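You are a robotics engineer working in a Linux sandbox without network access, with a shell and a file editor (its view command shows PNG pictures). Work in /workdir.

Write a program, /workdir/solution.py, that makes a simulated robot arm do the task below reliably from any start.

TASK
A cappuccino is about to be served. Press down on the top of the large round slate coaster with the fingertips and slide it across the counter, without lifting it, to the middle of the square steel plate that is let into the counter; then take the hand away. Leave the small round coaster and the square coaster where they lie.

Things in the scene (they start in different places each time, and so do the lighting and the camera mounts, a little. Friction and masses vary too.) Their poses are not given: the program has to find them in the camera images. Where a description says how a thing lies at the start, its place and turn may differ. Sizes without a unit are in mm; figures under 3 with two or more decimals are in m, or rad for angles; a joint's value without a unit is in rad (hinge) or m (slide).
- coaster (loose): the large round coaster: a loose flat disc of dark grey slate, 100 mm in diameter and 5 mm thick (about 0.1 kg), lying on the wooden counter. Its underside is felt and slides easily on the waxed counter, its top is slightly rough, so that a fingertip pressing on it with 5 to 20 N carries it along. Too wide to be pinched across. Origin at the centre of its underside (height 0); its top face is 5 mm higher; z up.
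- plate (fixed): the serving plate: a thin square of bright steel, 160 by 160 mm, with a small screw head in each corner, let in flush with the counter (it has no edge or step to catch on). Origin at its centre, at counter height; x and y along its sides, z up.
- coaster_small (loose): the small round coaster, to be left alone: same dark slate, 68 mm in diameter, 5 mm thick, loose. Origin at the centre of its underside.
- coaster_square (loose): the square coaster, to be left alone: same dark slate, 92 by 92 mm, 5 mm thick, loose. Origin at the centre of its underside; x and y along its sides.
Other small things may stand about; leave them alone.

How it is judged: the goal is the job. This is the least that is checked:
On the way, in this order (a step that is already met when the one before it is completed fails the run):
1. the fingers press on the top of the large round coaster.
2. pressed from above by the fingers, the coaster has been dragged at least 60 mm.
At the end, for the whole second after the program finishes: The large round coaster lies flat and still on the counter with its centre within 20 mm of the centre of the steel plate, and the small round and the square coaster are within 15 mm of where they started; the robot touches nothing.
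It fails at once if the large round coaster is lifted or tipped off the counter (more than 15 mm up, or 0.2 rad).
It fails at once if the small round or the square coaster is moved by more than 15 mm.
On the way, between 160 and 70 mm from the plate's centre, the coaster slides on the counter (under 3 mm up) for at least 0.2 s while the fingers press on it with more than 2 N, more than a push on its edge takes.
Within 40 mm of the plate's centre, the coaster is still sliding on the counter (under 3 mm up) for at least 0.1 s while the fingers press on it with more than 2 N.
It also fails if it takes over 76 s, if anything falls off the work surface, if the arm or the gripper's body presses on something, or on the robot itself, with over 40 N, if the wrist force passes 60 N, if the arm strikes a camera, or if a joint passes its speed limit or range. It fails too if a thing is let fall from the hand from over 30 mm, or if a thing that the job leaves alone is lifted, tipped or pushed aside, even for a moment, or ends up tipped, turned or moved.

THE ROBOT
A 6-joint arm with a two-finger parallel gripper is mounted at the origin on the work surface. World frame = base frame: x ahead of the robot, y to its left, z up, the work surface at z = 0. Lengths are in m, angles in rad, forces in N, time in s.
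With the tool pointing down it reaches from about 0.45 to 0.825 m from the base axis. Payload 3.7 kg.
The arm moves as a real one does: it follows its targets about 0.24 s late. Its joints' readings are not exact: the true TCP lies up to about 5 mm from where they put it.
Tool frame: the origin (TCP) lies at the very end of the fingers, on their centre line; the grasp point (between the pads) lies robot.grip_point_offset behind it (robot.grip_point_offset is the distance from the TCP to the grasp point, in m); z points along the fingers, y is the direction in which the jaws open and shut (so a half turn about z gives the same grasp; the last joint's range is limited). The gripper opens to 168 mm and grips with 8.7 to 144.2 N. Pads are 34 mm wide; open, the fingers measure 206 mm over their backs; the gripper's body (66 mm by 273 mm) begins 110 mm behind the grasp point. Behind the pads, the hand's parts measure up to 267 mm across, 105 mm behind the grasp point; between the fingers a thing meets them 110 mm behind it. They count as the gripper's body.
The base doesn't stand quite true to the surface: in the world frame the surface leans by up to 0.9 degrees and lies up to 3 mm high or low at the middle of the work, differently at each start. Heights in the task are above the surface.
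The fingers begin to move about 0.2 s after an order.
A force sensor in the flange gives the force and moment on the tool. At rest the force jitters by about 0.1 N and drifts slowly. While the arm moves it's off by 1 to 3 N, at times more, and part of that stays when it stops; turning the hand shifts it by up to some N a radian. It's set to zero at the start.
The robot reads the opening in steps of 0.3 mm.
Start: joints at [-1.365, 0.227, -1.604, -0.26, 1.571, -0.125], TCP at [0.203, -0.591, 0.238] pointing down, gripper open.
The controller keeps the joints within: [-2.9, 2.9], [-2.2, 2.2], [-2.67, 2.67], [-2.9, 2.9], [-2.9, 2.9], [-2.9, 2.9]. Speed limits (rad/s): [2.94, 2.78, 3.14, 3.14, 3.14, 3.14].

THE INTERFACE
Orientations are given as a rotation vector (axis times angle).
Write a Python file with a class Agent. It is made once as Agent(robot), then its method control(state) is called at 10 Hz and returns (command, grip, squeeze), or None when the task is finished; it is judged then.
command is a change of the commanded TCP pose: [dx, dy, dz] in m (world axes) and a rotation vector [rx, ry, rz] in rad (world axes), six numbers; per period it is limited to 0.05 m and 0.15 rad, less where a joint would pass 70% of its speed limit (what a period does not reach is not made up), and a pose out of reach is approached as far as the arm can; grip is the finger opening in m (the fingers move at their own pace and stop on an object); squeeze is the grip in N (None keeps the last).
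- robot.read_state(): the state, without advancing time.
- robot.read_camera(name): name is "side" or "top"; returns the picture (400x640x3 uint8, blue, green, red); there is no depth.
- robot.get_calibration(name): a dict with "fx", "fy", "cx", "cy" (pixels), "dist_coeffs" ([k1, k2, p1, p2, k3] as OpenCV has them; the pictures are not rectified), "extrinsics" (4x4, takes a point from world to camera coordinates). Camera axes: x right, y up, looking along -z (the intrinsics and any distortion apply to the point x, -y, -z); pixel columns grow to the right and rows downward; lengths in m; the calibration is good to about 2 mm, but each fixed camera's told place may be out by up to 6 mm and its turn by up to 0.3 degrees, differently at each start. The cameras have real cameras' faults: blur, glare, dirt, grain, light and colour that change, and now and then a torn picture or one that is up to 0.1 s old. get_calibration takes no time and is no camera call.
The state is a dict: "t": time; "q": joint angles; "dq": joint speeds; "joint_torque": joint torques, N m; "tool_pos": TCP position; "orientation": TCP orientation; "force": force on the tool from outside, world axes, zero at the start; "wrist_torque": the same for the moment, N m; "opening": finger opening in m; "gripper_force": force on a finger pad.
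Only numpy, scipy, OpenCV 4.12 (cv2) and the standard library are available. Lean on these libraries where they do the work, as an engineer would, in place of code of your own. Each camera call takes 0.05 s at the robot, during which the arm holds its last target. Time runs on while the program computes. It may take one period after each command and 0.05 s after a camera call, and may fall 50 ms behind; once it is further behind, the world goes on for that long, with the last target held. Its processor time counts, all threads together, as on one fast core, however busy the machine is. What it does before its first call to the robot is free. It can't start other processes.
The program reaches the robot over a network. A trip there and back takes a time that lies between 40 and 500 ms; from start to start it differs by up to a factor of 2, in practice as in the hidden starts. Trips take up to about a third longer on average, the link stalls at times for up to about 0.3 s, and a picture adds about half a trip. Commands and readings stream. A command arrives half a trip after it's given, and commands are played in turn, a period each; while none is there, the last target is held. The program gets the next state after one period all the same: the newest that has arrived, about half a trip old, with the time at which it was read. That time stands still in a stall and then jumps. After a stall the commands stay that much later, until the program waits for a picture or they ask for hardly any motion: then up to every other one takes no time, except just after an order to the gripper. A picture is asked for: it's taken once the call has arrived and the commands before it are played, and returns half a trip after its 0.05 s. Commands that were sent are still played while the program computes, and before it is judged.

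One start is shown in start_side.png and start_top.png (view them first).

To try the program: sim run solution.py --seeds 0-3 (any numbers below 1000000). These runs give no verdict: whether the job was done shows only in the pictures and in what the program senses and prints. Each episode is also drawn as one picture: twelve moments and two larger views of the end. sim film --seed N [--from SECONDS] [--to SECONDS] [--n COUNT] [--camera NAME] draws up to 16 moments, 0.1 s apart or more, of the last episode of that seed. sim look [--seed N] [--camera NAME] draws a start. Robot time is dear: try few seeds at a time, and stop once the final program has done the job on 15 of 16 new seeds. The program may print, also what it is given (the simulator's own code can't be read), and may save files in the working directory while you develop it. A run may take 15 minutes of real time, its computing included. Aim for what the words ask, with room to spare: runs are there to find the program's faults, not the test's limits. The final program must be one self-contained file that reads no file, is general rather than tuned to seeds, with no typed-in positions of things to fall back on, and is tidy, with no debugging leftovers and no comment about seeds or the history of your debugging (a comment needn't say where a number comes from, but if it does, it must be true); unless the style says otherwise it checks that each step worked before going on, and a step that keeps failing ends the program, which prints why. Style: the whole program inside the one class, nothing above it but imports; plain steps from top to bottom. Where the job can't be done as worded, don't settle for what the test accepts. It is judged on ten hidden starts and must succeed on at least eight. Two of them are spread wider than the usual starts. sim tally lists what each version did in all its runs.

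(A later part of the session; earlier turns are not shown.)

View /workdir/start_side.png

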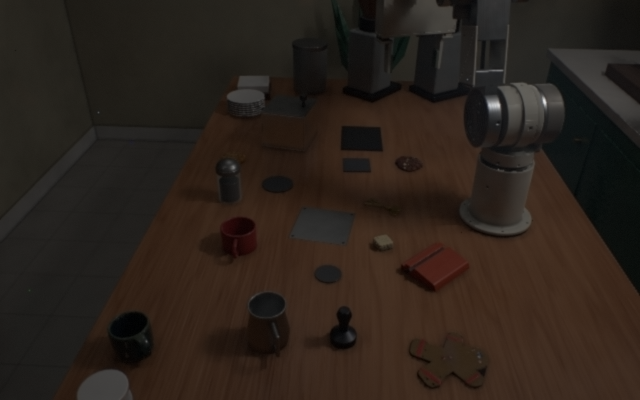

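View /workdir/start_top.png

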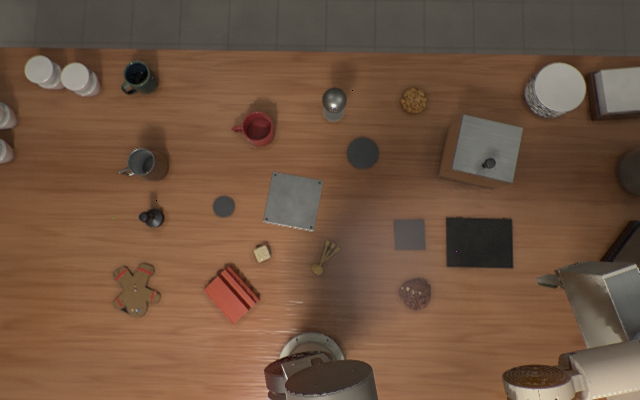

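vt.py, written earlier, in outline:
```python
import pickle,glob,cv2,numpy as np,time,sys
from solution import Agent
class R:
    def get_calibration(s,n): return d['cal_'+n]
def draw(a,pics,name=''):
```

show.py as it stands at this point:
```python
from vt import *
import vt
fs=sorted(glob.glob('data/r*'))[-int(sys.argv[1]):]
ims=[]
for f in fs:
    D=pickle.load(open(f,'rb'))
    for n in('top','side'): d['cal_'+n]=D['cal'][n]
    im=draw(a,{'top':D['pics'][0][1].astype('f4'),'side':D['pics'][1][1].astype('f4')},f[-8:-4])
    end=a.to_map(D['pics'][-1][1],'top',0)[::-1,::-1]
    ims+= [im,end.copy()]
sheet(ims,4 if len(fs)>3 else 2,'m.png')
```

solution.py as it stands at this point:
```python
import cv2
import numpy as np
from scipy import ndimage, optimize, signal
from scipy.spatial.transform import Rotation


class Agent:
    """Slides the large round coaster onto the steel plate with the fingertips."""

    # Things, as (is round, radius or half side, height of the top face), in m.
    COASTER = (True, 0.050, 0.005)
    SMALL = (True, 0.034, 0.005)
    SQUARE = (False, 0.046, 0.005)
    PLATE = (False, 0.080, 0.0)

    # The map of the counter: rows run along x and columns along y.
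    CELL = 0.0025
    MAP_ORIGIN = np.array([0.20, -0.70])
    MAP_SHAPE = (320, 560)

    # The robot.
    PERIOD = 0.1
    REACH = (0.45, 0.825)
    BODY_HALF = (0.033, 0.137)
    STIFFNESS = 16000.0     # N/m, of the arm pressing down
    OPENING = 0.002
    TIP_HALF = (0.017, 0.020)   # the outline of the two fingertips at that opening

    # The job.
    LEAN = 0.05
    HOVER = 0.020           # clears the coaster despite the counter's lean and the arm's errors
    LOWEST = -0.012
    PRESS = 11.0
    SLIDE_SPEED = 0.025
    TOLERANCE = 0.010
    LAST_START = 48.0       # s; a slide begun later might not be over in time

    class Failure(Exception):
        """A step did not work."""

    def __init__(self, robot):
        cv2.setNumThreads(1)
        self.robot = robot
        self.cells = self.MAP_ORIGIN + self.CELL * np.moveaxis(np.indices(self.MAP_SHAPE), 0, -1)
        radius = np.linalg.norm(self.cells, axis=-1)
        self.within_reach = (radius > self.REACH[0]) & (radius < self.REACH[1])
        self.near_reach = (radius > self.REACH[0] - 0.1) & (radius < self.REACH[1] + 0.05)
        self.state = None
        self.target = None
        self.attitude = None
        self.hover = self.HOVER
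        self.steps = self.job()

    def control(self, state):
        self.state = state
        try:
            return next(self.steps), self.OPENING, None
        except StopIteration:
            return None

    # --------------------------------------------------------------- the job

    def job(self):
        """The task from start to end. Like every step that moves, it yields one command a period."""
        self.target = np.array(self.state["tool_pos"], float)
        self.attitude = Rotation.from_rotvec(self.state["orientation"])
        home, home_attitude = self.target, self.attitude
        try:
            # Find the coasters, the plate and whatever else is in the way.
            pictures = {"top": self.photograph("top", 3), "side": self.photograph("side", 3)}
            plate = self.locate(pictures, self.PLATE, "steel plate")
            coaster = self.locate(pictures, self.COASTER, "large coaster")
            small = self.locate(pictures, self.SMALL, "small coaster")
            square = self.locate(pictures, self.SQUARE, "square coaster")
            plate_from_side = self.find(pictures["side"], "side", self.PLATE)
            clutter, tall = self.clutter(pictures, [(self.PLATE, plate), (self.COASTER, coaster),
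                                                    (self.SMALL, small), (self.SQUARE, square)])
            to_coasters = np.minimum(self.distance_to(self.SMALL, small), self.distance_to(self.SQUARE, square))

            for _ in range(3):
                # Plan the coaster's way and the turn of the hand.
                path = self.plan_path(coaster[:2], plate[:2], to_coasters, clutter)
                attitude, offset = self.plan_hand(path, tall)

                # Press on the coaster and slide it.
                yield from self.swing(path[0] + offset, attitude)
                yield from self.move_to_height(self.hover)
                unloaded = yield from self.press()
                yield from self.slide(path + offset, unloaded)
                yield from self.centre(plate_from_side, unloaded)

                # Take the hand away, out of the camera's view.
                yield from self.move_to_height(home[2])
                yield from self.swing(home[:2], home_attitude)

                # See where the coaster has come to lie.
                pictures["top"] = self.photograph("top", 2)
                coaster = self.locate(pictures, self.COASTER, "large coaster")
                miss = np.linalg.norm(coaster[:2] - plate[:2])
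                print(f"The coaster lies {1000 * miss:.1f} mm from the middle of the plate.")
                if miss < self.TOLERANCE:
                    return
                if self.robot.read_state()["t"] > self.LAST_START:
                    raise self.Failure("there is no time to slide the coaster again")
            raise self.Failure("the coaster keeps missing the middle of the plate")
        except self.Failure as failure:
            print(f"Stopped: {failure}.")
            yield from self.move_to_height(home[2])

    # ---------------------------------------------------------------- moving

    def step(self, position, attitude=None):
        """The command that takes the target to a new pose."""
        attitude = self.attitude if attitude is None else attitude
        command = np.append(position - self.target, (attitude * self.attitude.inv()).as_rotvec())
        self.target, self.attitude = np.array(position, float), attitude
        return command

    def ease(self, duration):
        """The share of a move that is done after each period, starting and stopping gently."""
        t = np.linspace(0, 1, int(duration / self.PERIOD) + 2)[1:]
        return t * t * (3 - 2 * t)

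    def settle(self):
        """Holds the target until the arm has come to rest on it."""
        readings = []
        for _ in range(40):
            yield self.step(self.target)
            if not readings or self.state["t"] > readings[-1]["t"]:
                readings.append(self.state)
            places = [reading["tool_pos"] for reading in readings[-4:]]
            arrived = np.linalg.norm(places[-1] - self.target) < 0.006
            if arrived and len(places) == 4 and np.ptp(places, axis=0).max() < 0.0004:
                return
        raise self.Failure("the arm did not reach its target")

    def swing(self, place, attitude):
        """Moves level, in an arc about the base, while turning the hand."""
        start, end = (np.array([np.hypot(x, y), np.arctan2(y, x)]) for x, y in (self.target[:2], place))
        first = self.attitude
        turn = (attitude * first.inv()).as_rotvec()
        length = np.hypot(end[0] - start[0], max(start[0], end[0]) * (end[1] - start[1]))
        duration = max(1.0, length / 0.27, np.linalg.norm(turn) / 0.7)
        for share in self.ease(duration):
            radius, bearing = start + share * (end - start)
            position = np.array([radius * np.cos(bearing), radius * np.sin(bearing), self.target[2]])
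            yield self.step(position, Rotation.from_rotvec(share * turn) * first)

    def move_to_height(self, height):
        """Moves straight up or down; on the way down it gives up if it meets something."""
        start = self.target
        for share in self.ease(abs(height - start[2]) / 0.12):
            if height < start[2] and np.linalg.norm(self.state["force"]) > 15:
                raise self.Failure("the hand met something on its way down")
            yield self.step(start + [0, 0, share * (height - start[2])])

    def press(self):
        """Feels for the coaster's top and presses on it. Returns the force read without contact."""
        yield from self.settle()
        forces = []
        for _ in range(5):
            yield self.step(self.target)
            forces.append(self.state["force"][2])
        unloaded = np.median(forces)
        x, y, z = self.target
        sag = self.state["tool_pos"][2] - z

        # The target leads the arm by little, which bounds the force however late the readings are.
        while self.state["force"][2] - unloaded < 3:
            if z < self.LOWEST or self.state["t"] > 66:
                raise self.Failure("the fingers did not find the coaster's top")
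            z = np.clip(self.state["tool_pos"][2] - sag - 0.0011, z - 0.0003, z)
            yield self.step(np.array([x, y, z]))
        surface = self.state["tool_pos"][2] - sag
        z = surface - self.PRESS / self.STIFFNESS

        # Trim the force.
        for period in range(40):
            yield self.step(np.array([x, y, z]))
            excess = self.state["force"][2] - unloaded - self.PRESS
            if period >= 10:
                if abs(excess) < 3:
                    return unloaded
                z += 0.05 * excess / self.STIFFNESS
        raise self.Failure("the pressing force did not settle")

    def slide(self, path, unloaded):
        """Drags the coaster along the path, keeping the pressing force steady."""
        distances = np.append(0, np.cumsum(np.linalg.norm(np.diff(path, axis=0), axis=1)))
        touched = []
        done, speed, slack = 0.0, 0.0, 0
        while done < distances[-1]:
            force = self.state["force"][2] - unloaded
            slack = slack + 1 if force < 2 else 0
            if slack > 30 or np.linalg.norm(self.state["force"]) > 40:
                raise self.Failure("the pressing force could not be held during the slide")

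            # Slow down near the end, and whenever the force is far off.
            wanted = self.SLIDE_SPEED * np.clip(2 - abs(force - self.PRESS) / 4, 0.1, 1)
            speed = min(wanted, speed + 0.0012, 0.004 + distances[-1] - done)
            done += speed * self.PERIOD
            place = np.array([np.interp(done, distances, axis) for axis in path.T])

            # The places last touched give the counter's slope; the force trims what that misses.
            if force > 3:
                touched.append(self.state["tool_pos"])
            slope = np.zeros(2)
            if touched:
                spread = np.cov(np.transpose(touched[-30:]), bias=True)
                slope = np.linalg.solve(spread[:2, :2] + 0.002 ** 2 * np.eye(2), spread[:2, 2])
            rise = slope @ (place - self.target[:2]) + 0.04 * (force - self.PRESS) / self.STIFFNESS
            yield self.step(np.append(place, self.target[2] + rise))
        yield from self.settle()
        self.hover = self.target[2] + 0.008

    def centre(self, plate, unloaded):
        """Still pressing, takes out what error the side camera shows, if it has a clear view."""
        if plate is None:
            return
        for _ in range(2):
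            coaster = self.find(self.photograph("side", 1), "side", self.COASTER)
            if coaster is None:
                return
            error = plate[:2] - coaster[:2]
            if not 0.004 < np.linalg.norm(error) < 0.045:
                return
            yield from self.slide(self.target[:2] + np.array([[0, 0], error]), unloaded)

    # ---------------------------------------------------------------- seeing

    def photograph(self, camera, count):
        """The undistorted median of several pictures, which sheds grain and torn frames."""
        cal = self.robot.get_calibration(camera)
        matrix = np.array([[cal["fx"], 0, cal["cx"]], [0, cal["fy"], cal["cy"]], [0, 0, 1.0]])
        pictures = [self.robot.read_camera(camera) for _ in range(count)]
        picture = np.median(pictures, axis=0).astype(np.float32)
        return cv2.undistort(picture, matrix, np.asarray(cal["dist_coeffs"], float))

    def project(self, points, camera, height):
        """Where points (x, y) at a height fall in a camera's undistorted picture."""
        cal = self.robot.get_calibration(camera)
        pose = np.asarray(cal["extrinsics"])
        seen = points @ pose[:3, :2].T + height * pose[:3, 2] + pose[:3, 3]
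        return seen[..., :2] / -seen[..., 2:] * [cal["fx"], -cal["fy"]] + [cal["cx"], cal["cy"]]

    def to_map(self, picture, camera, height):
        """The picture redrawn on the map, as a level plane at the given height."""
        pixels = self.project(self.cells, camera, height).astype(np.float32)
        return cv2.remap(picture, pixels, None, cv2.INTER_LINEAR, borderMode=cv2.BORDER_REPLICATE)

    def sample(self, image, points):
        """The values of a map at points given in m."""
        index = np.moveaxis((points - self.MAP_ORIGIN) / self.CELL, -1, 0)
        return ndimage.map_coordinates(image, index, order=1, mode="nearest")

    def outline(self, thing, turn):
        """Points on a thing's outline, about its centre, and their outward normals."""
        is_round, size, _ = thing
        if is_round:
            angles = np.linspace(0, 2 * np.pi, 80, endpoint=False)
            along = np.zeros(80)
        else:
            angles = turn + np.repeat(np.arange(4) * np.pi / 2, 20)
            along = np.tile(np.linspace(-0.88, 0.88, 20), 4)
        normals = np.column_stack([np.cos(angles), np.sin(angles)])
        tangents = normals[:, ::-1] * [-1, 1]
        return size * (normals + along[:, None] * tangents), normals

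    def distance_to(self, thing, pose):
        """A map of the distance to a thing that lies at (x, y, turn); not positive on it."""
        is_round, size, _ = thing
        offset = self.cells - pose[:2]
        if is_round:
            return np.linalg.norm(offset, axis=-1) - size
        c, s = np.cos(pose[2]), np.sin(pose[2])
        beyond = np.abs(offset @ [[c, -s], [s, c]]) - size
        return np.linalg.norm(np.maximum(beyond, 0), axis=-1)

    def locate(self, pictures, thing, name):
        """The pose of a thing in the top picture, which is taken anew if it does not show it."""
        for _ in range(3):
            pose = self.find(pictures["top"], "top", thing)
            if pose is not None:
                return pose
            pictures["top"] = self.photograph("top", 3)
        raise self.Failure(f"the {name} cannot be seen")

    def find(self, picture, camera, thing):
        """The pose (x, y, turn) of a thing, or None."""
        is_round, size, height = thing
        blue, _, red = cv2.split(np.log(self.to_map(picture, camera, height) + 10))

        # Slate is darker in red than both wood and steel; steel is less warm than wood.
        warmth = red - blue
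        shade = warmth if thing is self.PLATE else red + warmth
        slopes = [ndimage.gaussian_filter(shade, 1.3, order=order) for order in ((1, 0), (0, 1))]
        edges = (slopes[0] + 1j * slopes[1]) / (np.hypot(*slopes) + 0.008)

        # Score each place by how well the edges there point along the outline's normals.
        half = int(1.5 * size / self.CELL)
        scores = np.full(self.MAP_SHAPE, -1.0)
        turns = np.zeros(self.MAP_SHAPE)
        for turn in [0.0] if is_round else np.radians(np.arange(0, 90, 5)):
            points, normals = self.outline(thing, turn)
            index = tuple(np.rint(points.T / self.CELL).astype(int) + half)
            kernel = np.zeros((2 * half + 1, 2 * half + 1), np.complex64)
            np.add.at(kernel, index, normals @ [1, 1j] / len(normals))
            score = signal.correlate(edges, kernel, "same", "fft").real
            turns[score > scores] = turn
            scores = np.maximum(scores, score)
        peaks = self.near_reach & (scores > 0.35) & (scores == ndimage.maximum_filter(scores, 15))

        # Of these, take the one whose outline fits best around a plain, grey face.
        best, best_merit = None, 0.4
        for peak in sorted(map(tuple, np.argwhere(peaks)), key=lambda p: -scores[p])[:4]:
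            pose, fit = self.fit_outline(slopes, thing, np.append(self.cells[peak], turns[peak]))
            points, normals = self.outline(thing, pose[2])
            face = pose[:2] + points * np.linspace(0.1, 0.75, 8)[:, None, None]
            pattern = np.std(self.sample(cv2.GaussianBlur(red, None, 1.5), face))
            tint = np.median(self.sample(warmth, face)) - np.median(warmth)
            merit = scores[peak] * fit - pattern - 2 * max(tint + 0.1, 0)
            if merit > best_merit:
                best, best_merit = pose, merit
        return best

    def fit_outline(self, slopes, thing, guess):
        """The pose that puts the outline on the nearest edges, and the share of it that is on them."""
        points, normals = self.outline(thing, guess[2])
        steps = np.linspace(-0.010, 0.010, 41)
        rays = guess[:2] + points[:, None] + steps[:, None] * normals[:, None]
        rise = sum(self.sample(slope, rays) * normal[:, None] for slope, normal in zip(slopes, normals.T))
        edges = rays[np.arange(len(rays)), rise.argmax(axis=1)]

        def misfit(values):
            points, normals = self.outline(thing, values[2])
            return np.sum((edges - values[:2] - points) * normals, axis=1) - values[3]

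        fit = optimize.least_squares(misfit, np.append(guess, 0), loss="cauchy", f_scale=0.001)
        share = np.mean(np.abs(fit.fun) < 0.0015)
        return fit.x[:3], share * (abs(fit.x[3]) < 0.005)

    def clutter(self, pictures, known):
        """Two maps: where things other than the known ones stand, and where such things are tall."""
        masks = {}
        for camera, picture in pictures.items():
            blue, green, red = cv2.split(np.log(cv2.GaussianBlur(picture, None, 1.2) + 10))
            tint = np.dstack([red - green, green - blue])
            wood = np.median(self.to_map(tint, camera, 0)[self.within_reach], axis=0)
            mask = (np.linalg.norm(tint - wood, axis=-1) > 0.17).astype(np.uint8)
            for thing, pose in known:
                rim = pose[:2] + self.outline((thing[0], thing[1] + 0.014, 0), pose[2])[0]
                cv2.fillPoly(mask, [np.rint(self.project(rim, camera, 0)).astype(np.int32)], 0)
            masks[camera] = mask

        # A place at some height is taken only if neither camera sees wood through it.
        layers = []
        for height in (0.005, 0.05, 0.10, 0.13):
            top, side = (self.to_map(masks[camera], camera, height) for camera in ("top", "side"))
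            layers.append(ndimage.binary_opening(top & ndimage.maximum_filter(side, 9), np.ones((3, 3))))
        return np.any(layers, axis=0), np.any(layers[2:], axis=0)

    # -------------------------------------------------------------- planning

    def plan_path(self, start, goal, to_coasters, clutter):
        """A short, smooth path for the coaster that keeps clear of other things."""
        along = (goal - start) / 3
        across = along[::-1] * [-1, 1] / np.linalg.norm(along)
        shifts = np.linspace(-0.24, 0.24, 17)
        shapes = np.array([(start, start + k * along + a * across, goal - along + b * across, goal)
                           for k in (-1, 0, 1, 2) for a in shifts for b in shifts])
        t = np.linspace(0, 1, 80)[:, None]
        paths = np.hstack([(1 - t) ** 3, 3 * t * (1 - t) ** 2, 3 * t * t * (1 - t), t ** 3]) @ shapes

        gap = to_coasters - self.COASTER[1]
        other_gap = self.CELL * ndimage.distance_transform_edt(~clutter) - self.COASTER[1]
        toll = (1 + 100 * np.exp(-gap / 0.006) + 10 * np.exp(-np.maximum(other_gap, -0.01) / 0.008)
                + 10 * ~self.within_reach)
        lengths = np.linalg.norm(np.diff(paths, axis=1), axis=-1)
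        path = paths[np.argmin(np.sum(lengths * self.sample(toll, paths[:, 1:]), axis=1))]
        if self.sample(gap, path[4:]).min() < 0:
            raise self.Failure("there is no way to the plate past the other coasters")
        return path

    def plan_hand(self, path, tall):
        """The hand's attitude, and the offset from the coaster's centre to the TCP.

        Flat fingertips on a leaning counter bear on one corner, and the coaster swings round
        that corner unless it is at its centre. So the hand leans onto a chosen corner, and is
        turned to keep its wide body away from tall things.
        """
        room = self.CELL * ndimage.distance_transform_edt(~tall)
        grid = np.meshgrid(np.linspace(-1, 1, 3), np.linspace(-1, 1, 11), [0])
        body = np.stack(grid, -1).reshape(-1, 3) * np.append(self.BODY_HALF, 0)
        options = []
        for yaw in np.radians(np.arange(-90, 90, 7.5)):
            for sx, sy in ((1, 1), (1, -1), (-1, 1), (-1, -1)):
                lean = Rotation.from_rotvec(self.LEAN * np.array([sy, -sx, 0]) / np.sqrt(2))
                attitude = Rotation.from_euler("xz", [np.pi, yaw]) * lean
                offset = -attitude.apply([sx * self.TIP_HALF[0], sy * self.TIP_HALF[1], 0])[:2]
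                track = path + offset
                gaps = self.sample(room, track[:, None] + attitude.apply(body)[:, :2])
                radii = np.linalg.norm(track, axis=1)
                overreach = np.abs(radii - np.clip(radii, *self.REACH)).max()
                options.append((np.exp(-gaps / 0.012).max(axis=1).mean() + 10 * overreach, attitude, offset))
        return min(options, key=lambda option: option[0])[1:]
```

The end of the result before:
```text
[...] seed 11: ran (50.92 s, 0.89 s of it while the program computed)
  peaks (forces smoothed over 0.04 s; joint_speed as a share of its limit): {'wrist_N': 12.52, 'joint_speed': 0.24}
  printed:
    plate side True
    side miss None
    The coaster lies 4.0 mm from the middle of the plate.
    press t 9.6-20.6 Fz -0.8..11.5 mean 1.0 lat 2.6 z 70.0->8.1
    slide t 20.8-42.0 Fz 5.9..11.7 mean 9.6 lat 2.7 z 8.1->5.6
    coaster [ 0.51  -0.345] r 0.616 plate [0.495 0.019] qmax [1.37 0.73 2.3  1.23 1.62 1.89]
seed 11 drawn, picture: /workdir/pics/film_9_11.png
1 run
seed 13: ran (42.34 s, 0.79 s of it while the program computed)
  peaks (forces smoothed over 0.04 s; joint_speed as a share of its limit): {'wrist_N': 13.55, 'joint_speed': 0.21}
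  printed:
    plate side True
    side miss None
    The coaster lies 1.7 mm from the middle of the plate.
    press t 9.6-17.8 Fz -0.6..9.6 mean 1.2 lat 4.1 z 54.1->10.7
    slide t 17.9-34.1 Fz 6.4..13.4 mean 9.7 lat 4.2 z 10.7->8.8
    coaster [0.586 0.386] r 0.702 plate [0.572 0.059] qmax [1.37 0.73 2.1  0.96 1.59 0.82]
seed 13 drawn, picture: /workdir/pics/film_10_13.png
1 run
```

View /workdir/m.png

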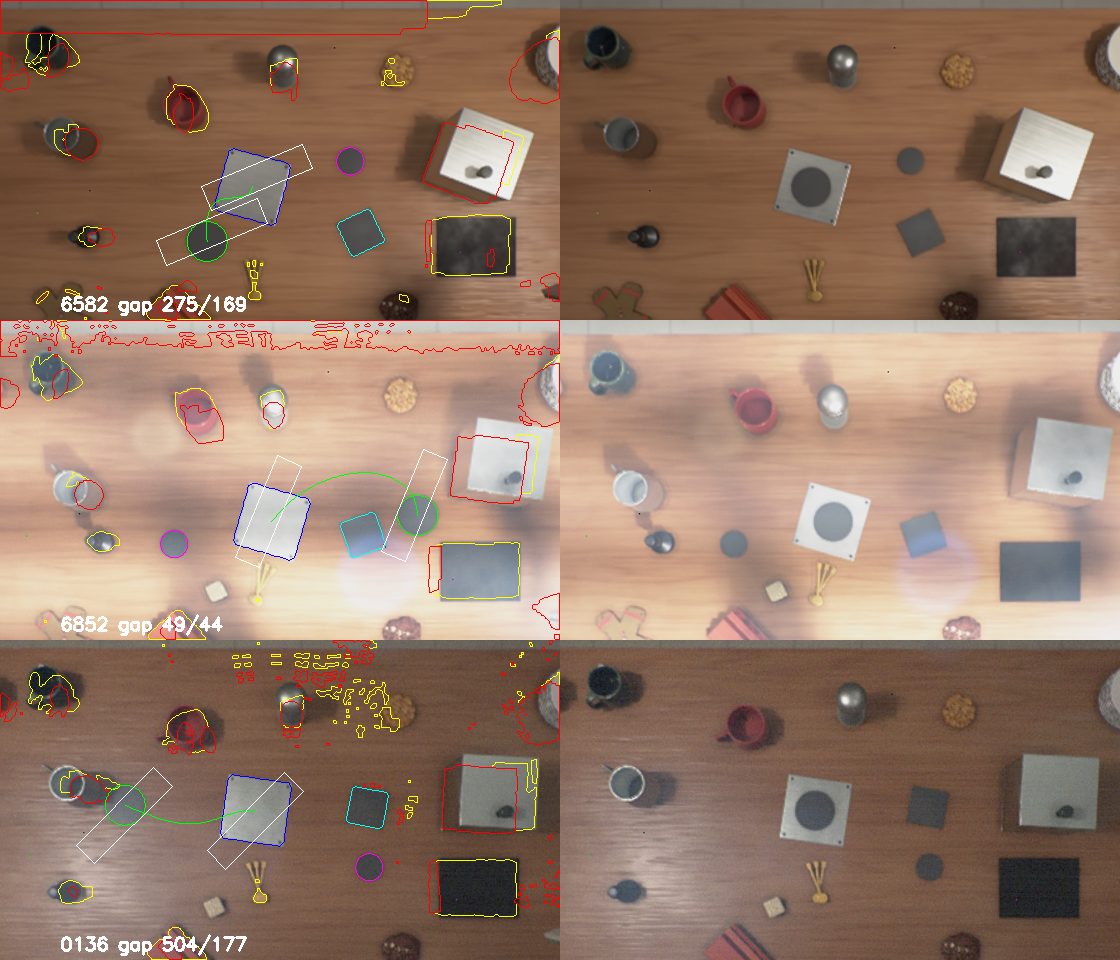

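```bash
cd /workdir; python3 - <<'E'
s=open('solution.py').read()
def rep(a,b):
    global s
    assert s.count(a)==1,a
    s=s.replace(a,b)
rep('''    def find(self, picture, camera, thing):
        """The pose (x, y, turn) of a thing, or None."""''','''    def find(self, picture, camera, thing, near=None):
        """The pose (x, y, turn) of a thing, or None. If known to be near a place, it may be partly hidden."""''')
rep('''        peaks = self.near_reach &''','''        region = self.near_reach if near is None else np.linalg.norm(self.cells - near, axis=-1) < 0.04
        peaks = region &''')
rep('''            merit = scores[peak] * fit - pattern - 2 * max(tint + 0.1, 0)
''','''            merit = scores[peak] * fit - pattern - 2 * max(tint + 0.1, 0) if near is None else fit
''')
rep('''self.find(self.photograph("side", 1), "side", self.COASTER)''','''self.find(self.photograph("side", 2), "side", self.COASTER, near=plate[:2])''')
rep('''            if not 0.004 < np.linalg.norm(error) < 0.045:''','''            if np.linalg.norm(error) < 0.006:''')
rep('''            mask = (np.linalg.norm(tint - wood, axis=-1) > 0.17).astype(np.uint8)
''','''            mask = np.linalg.norm(tint - wood, axis=-1) > 0.2

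            # Small things of nearly the wood's colour still stand out from the wood around them.
            levels = np.clip(128 + 128 * tint, 0, 255).astype(np.uint8)
            around = np.dstack([cv2.medianBlur(level, 61) for level in cv2.split(levels)])
            contrast = np.linalg.norm(tint - (around / 128 - 1 + 1 / 256), axis=-1).astype(np.float32)
            grain = np.median(self.to_map(contrast, camera, 0)[self.within_reach])
            mask = (mask | (contrast > 0.04 + 2.5 * grain)).astype(np.uint8)
''')
open('solution.py','w').write(s)
m=open('mkdev.sh').read().replace("def find(s,p,c,t):","def find(s,p,c,t,near=None):").replace("find(p,c,t)","find(p,c,t,near)")
open('mkdev.sh','w').write(m)
E
cat > sd.py <<'E'
from vt import *
np.set_printoptions(precision=1,suppress=True,linewidth=200)
fo=a.fit_outline
def f(*x):
    r=fo(*x); print('   fit',r[0][:2]*1e3,r[1]); return r
ims=[]
for fn in sorted(glob.glob('data/r*'))[-int(sys.argv[1]):]:
    D=pickle.load(open(fn,'rb'))
    for n in('top','side'): d['cal_'+n]=D['cal'][n]
    a.fit_outline=fo
    pl=a.find(D['pics'][1][1].astype('f4'),'side',a.PLATE)
    a.fit_outline=f
    im=D['pics'][2][1]
    c=a.find(im.astype('f4'),'side',a.COASTER,pl[:2])
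    print(None if c is None else (c-pl)[:2]*1e3,'top',(D['found'][-1][1]-D['found'][0][1])[:2]*1e3)
    u=a.project(pl[:2],'side',0).astype(int); ims.append(cv2.resize(im[u[1]-45:u[1]+25,u[0]-45:u[0]+45],None,fx=4,fy=4,interpolation=2))
sheet(ims,4,'m2.png')
E
python3 sd.py 3; python3 show.py 3
```

View /workdir/m.png

View /workdir/m2.png

```text
   fit [537.3  66.9] 0.775
[1.1 6.7] top [-1.3  2.9]
   fit [509.4  21.6] 0.7125
[1.4 0.6] top [-1.1 -3.8]
   fit [598.6  80.9] 0.3
   fit [565.2  62.8] 0.625
   fit [533.3  39.2] 0.0
[-0.3  6.4] top [-0.7  1.6]
```

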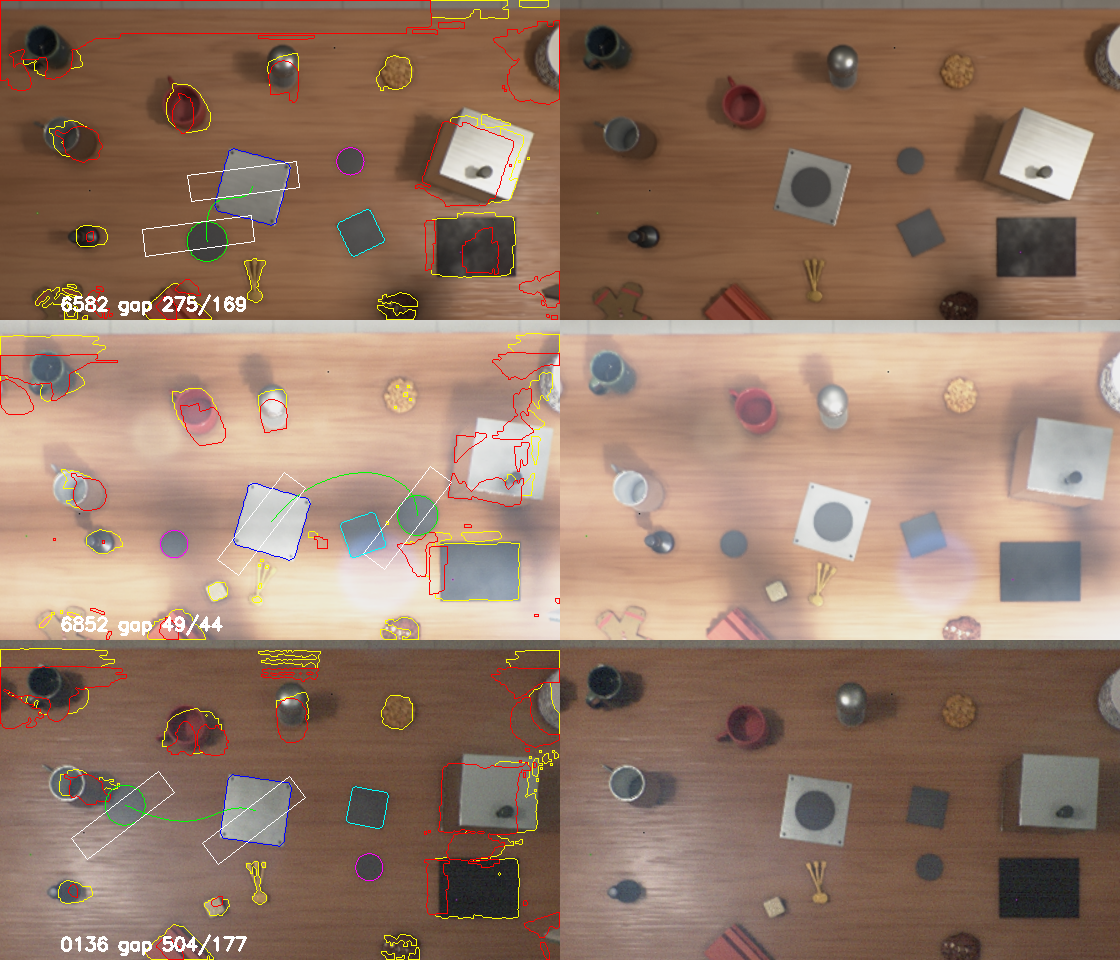

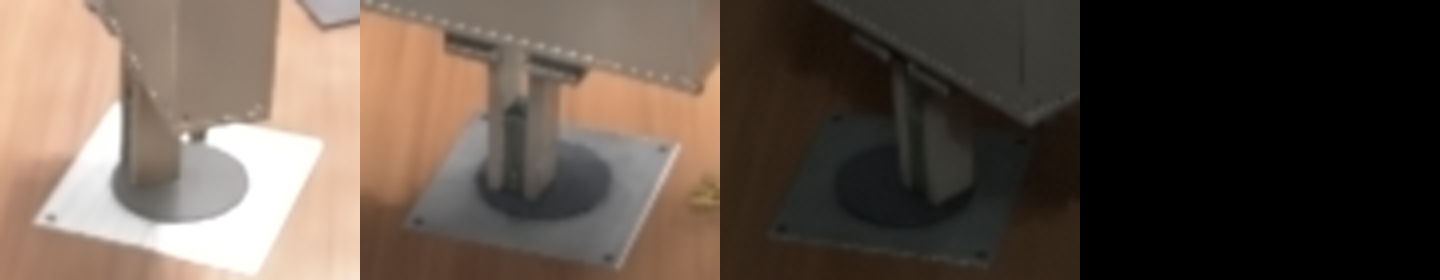

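```bash
cd /workdir; python3 - <<'E'
s=open('solution.py').read()
def rep(a,b):
    global s
    assert s.count(a)==1,a
    s=s.replace(a,b)
a=s.index("    def clutter(");b=s.index("    # -------------------------------------------------------------- planning")
s=s[:a]+'''    def clutter(self, pictures, known):
        """Two maps: where things other than the known ones stand, and where such things are tall."""
        bold, faint = {}, {}
        for camera, picture in pictures.items():
            unknown = np.ones(picture.shape[:2], np.uint8)
            for (is_round, size, _), pose in known:
                rim = pose[:2] + self.outline((is_round, size + 0.014, 0), pose[2])[0]
                cv2.fillPoly(unknown, [np.rint(self.project(rim, camera, 0)).astype(np.int32)], 0)

            # Most things differ boldly in tint from the counter as a whole.
            blue, green, red = cv2.split(np.log(cv2.GaussianBlur(picture, None, 1.2) + 10))
            tint = np.dstack([red - green, green - blue])
            wood = np.median(self.to_map(tint, camera, 0)[self.within_reach], axis=0)
            bold[camera] = unknown & (np.linalg.norm(tint - wood, axis=-1) > 0.17)

            # Small, pale things differ only from the wood just around them.
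            levels = np.rint(np.clip(128 + 128 * tint, 0, 255)).astype(np.uint8)
            around = np.dstack([cv2.medianBlur(level, 61) for level in cv2.split(levels)])
            contrast = np.linalg.norm(tint - (around / 128 - 1), axis=-1)
            grain = np.median(self.to_map(contrast, camera, 0)[self.within_reach])
            faint[camera] = unknown & (contrast > 0.04 + 2.5 * grain)

        # A place at some height is taken only if neither camera sees wood through it.
        layers = []
        for masks, height in ((faint, 0.01), (bold, 0.005), (bold, 0.05), (bold, 0.10), (bold, 0.13)):
            top, side = (self.to_map(masks[camera], camera, height) for camera in ("top", "side"))
            layers.append(ndimage.binary_opening(top & ndimage.maximum_filter(side, 9), np.ones((3, 3))))
        return np.any(layers, axis=0), np.any(layers[-2:], axis=0)

'''+s[b:]
rep("radius or half side, height of the top face","radius or half side, thickness")
rep("        is_round, size, height = thing\n","        is_round, size, thickness = thing\n")
rep("self.to_map(picture, camera, height) + 10","self.to_map(picture, camera, thickness / 2) + 10")
open('solution.py','w').write(s)
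E
python3 sd.py 3 | grep top; sh mkdev.sh; sim run dev.py --seeds 51-51;  sim run dev.py --seeds 100-103; python3 show.py 8
```

View /workdir/m.png

```text
[1.2 3.4] top [-1.3  2.9]
[ 1.4 -3.2] top [-1.1 -3.8]
[0.2 3.2] top [-0.7  1.6]
seed 51: ran (44.5 s, 0.77 s of it while the program computed)
  peaks (forces smoothed over 0.04 s; joint_speed as a share of its limit): {'wrist_N': 12.93, 'joint_speed': 0.23}
  printed:
    plate side True
    side miss None
    The coaster lies 3.6 mm from the middle of the plate.
    press t 9.8-18.6 Fz -1.4..10.2 mean 0.8 lat 1.1 z 70.9->11.5
    slide t 18.7-34.7 Fz 7.6..12.0 mean 9.9 lat 2.8 z 11.5->8.1
    coaster [ 0.59  -0.323] r 0.672 plate [0.574 0.008] qmax [1.37 0.68 2.1  0.97 1.57 1.94]
seed 51 drawn, picture: /workdir/pics/film_11_51.png
1 run
seed 100: ran (40.27 s, 0.88 s of it while the program computed)
  peaks (forces smoothed over 0.04 s; joint_speed as a share of its limit): {'wrist_N': 12.95, 'joint_speed': 0.21}
  printed:
    plate side True
    side miss [-1.5 -3.7]
    The coaster lies 2.9 mm from the middle of the plate.
    press t 7.8-17.6 Fz -0.9..12.8 mean 1.2 lat 3.2 z 58.8->8.6
    slide t 17.7-31.7 Fz 5.9..12.9 mean 9.9 lat 0.9 z 8.6->7.7
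    coaster [ 0.477 -0.245] r 0.536 plate [0.562 0.022] qmax [1.37 0.52 2.27 1.13 1.62 1.  ]
seed 101: ran (40.16 s, 0.79 s of it while the program computed)
  peaks (forces smoothed over 0.04 s; joint_speed as a share of its limit): {'wrist_N': 12.47, 'joint_speed': 0.2}
  printed:
    plate side True
    side miss [ 1.8 -1.5]
    The coaster lies 2.2 mm from the middle of the plate.
    press t 9.1-18.8 Fz -1.2..10.9 mean 0.9 lat 5.2 z 74.7->10.3
    slide t 18.9-30.9 Fz 7.2..12.1 mean 9.1 lat 8.4 z 10.3->7.7
    coaster [ 0.633 -0.219] r 0.670 plate [0.575 0.006] qmax [1.37 0.67 2.1  0.97 1.57 1.64]
seed 102: ran (45.2 s, 0.84 s of it while the program computed)
  peaks (forces smoothed over 0.04 s; joint_speed as a share of its limit): {'wrist_N': 13.79, 'joint_speed': 0.24}
  printed:
    plate side True
    side miss [-0.4 -3.3]
    The coaster lies 2.9 mm from the middle of the plate.
    press t 9.7-22.3 Fz -1.7..13.4 mean 0.9 lat 0.7 z 67.0->5.1
    slide t 22.4-35.4 Fz 8.6..13.3 mean 10.8 lat 3.6 z 5.1->7.3
    coaster [ 0.438 -0.218] r 0.489 plate [0.509 0.033] qmax [1.37 0.38 2.41 1.12 1.61 2.06]
seed 103: ran (49.74 s, 0.78 s of it while the program computed)
  peaks (forces smoothed over 0.04 s; joint_speed as a share of its limit): {'wrist_N': 14.83, 'joint_speed': 0.23}
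  printed:
    plate side True
    side miss [-7.8 -1.2]
    side miss [-2.2 -0.6]
    The coaster lies 3.5 mm from the middle of the plate.
    press t 9.1-20.8 Fz -2.4..14.2 mean 0.9 lat 2.0 z 61.2->5.7
    slide t 20.9-41.1 Fz 8.1..14.2 mean 10.9 lat 4.7 z 5.7->6.4
    coaster [0.438 0.145] r 0.462 plate [0.518 0.003] qmax [1.37 0.57 2.46 1.17 1.61 0.23]
seed 100 drawn, picture: /workdir/pics/film_15_100.png
seed 101 drawn, picture: /workdir/pics/film_15_101.png
seed 102 drawn, picture: /workdir/pics/film_15_102.png
seed 103 drawn, picture: /workdir/pics/film_15_103.png
4 run
```

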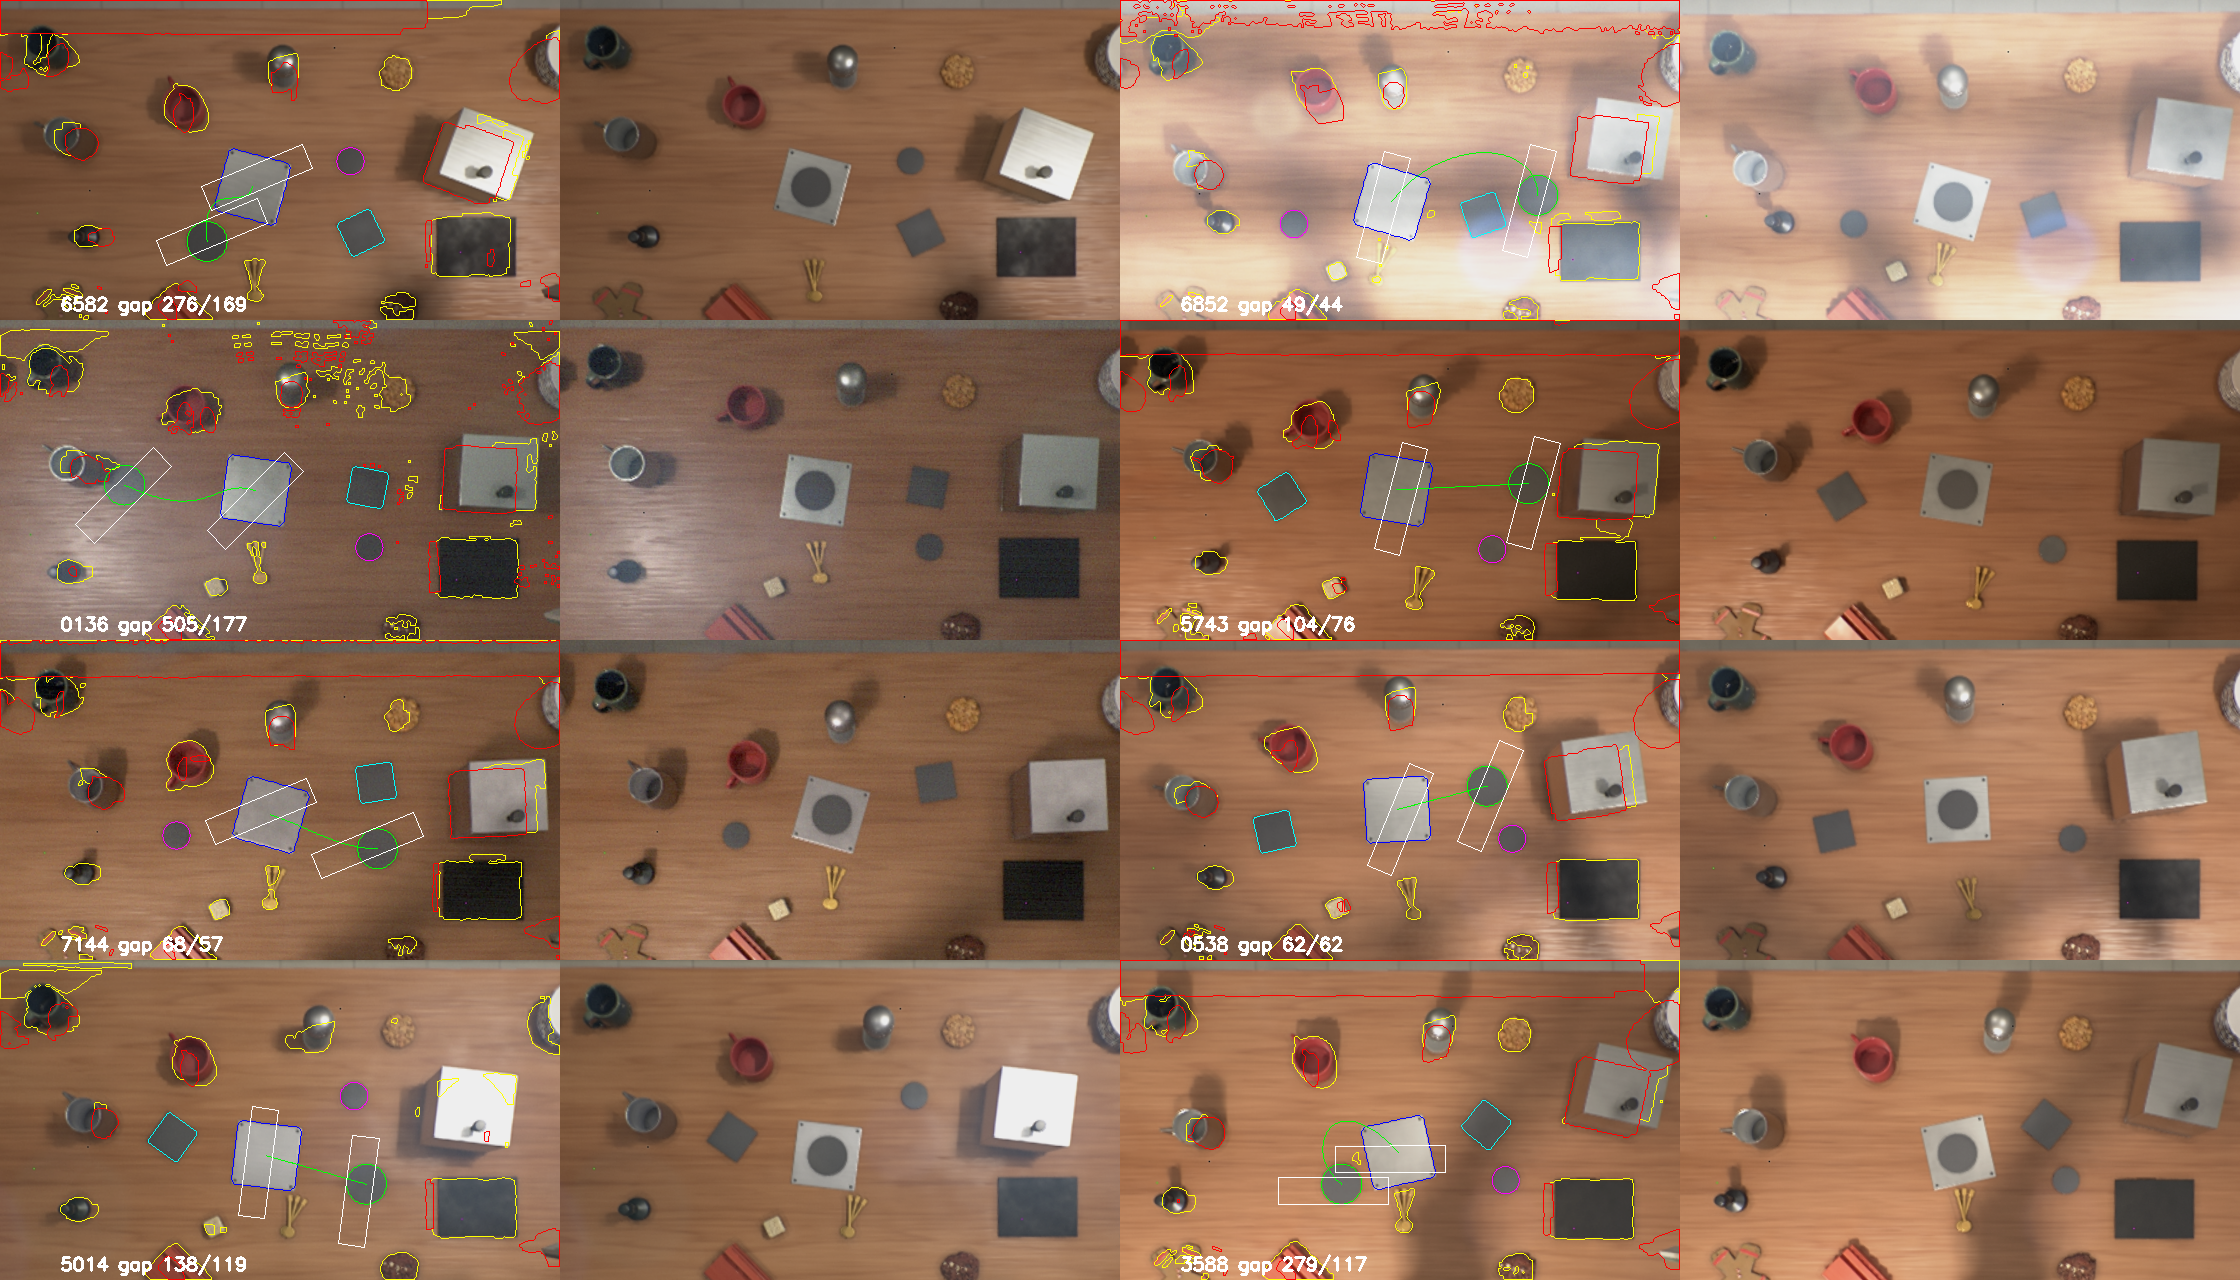

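```bash
cd /workdir; cat > tn.py <<'E'
from vt import *
np.set_printoptions(precision=2,suppress=True,linewidth=200)
ims=[]
for fn in sorted(glob.glob('data/r*'))[-8:]:
    D=pickle.load(open(fn,'rb'))
    for n in('top','side'): d['cal_'+n]=D['cal'][n]
    o=''
    for k,cam in enumerate(('top','side')):
        b,g,r=cv2.split(np.log(cv2.GaussianBlur(D['pics'][k][1].astype('f4'),None,1.2)+10));t=a.to_map(np.dstack([r-g,g-b]),cam,0)
        w=np.median(t[a.within_reach],0)
        o+=f' {cam} {w} '+' '.join('%.2f'%np.linalg.norm(np.median(t[a.distance_to(T,D["found"][i][1])<=0],0)-w) for i,T in enumerate((a.PLATE,a.COASTER,a.SMALL,a.SQUARE)))+' med %.3f'%np.median(np.linalg.norm(t[a.within_reach]-w,axis=1))
    print(o); ims.append(D['pics'][1][1])
sheet(ims,3,'m2.png')
E
python3 tn.py
```

View /workdir/m2.png

```text
 top [0.31 0.28] 0.37 0.40 0.38 0.40 med 0.034 side [0.2  0.15] 0.26 0.23 0.17 0.22 med 0.058
 top [0.15 0.11] 0.18 0.25 0.26 0.30 med 0.064 side [0.28 0.24] 0.37 0.33 0.34 0.34 med 0.032
 top [0.2  0.09] 0.22 0.26 0.21 0.21 med 0.123 side [0.27 0.27] 0.41 0.40 0.29 0.37 med 0.033
 top [0.4  0.36] 0.40 0.39 0.38 0.39 med 0.032 side [0.3  0.27] 0.42 0.37 0.29 0.42 med 0.027
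 top [0.31 0.29] 0.35 0.37 0.37 0.37 med 0.030 side [0.27 0.23] 0.32 0.31 0.30 0.30 med 0.043
 top [0.31 0.25] 0.35 0.37 0.37 0.38 med 0.037 side [0.21 0.12] 0.32 0.29 0.20 0.33 med 0.059
 top [0.27 0.23] 0.33 0.38 0.37 0.34 med 0.093 side [0.07 0.06] 0.10 0.14 0.09 0.10 med 0.068
 top [0.33 0.3 ] 0.37 0.40 0.40 0.39 med 0.020 side [0.3  0.28] 0.36 0.40 0.28 0.35 med 0.024
```

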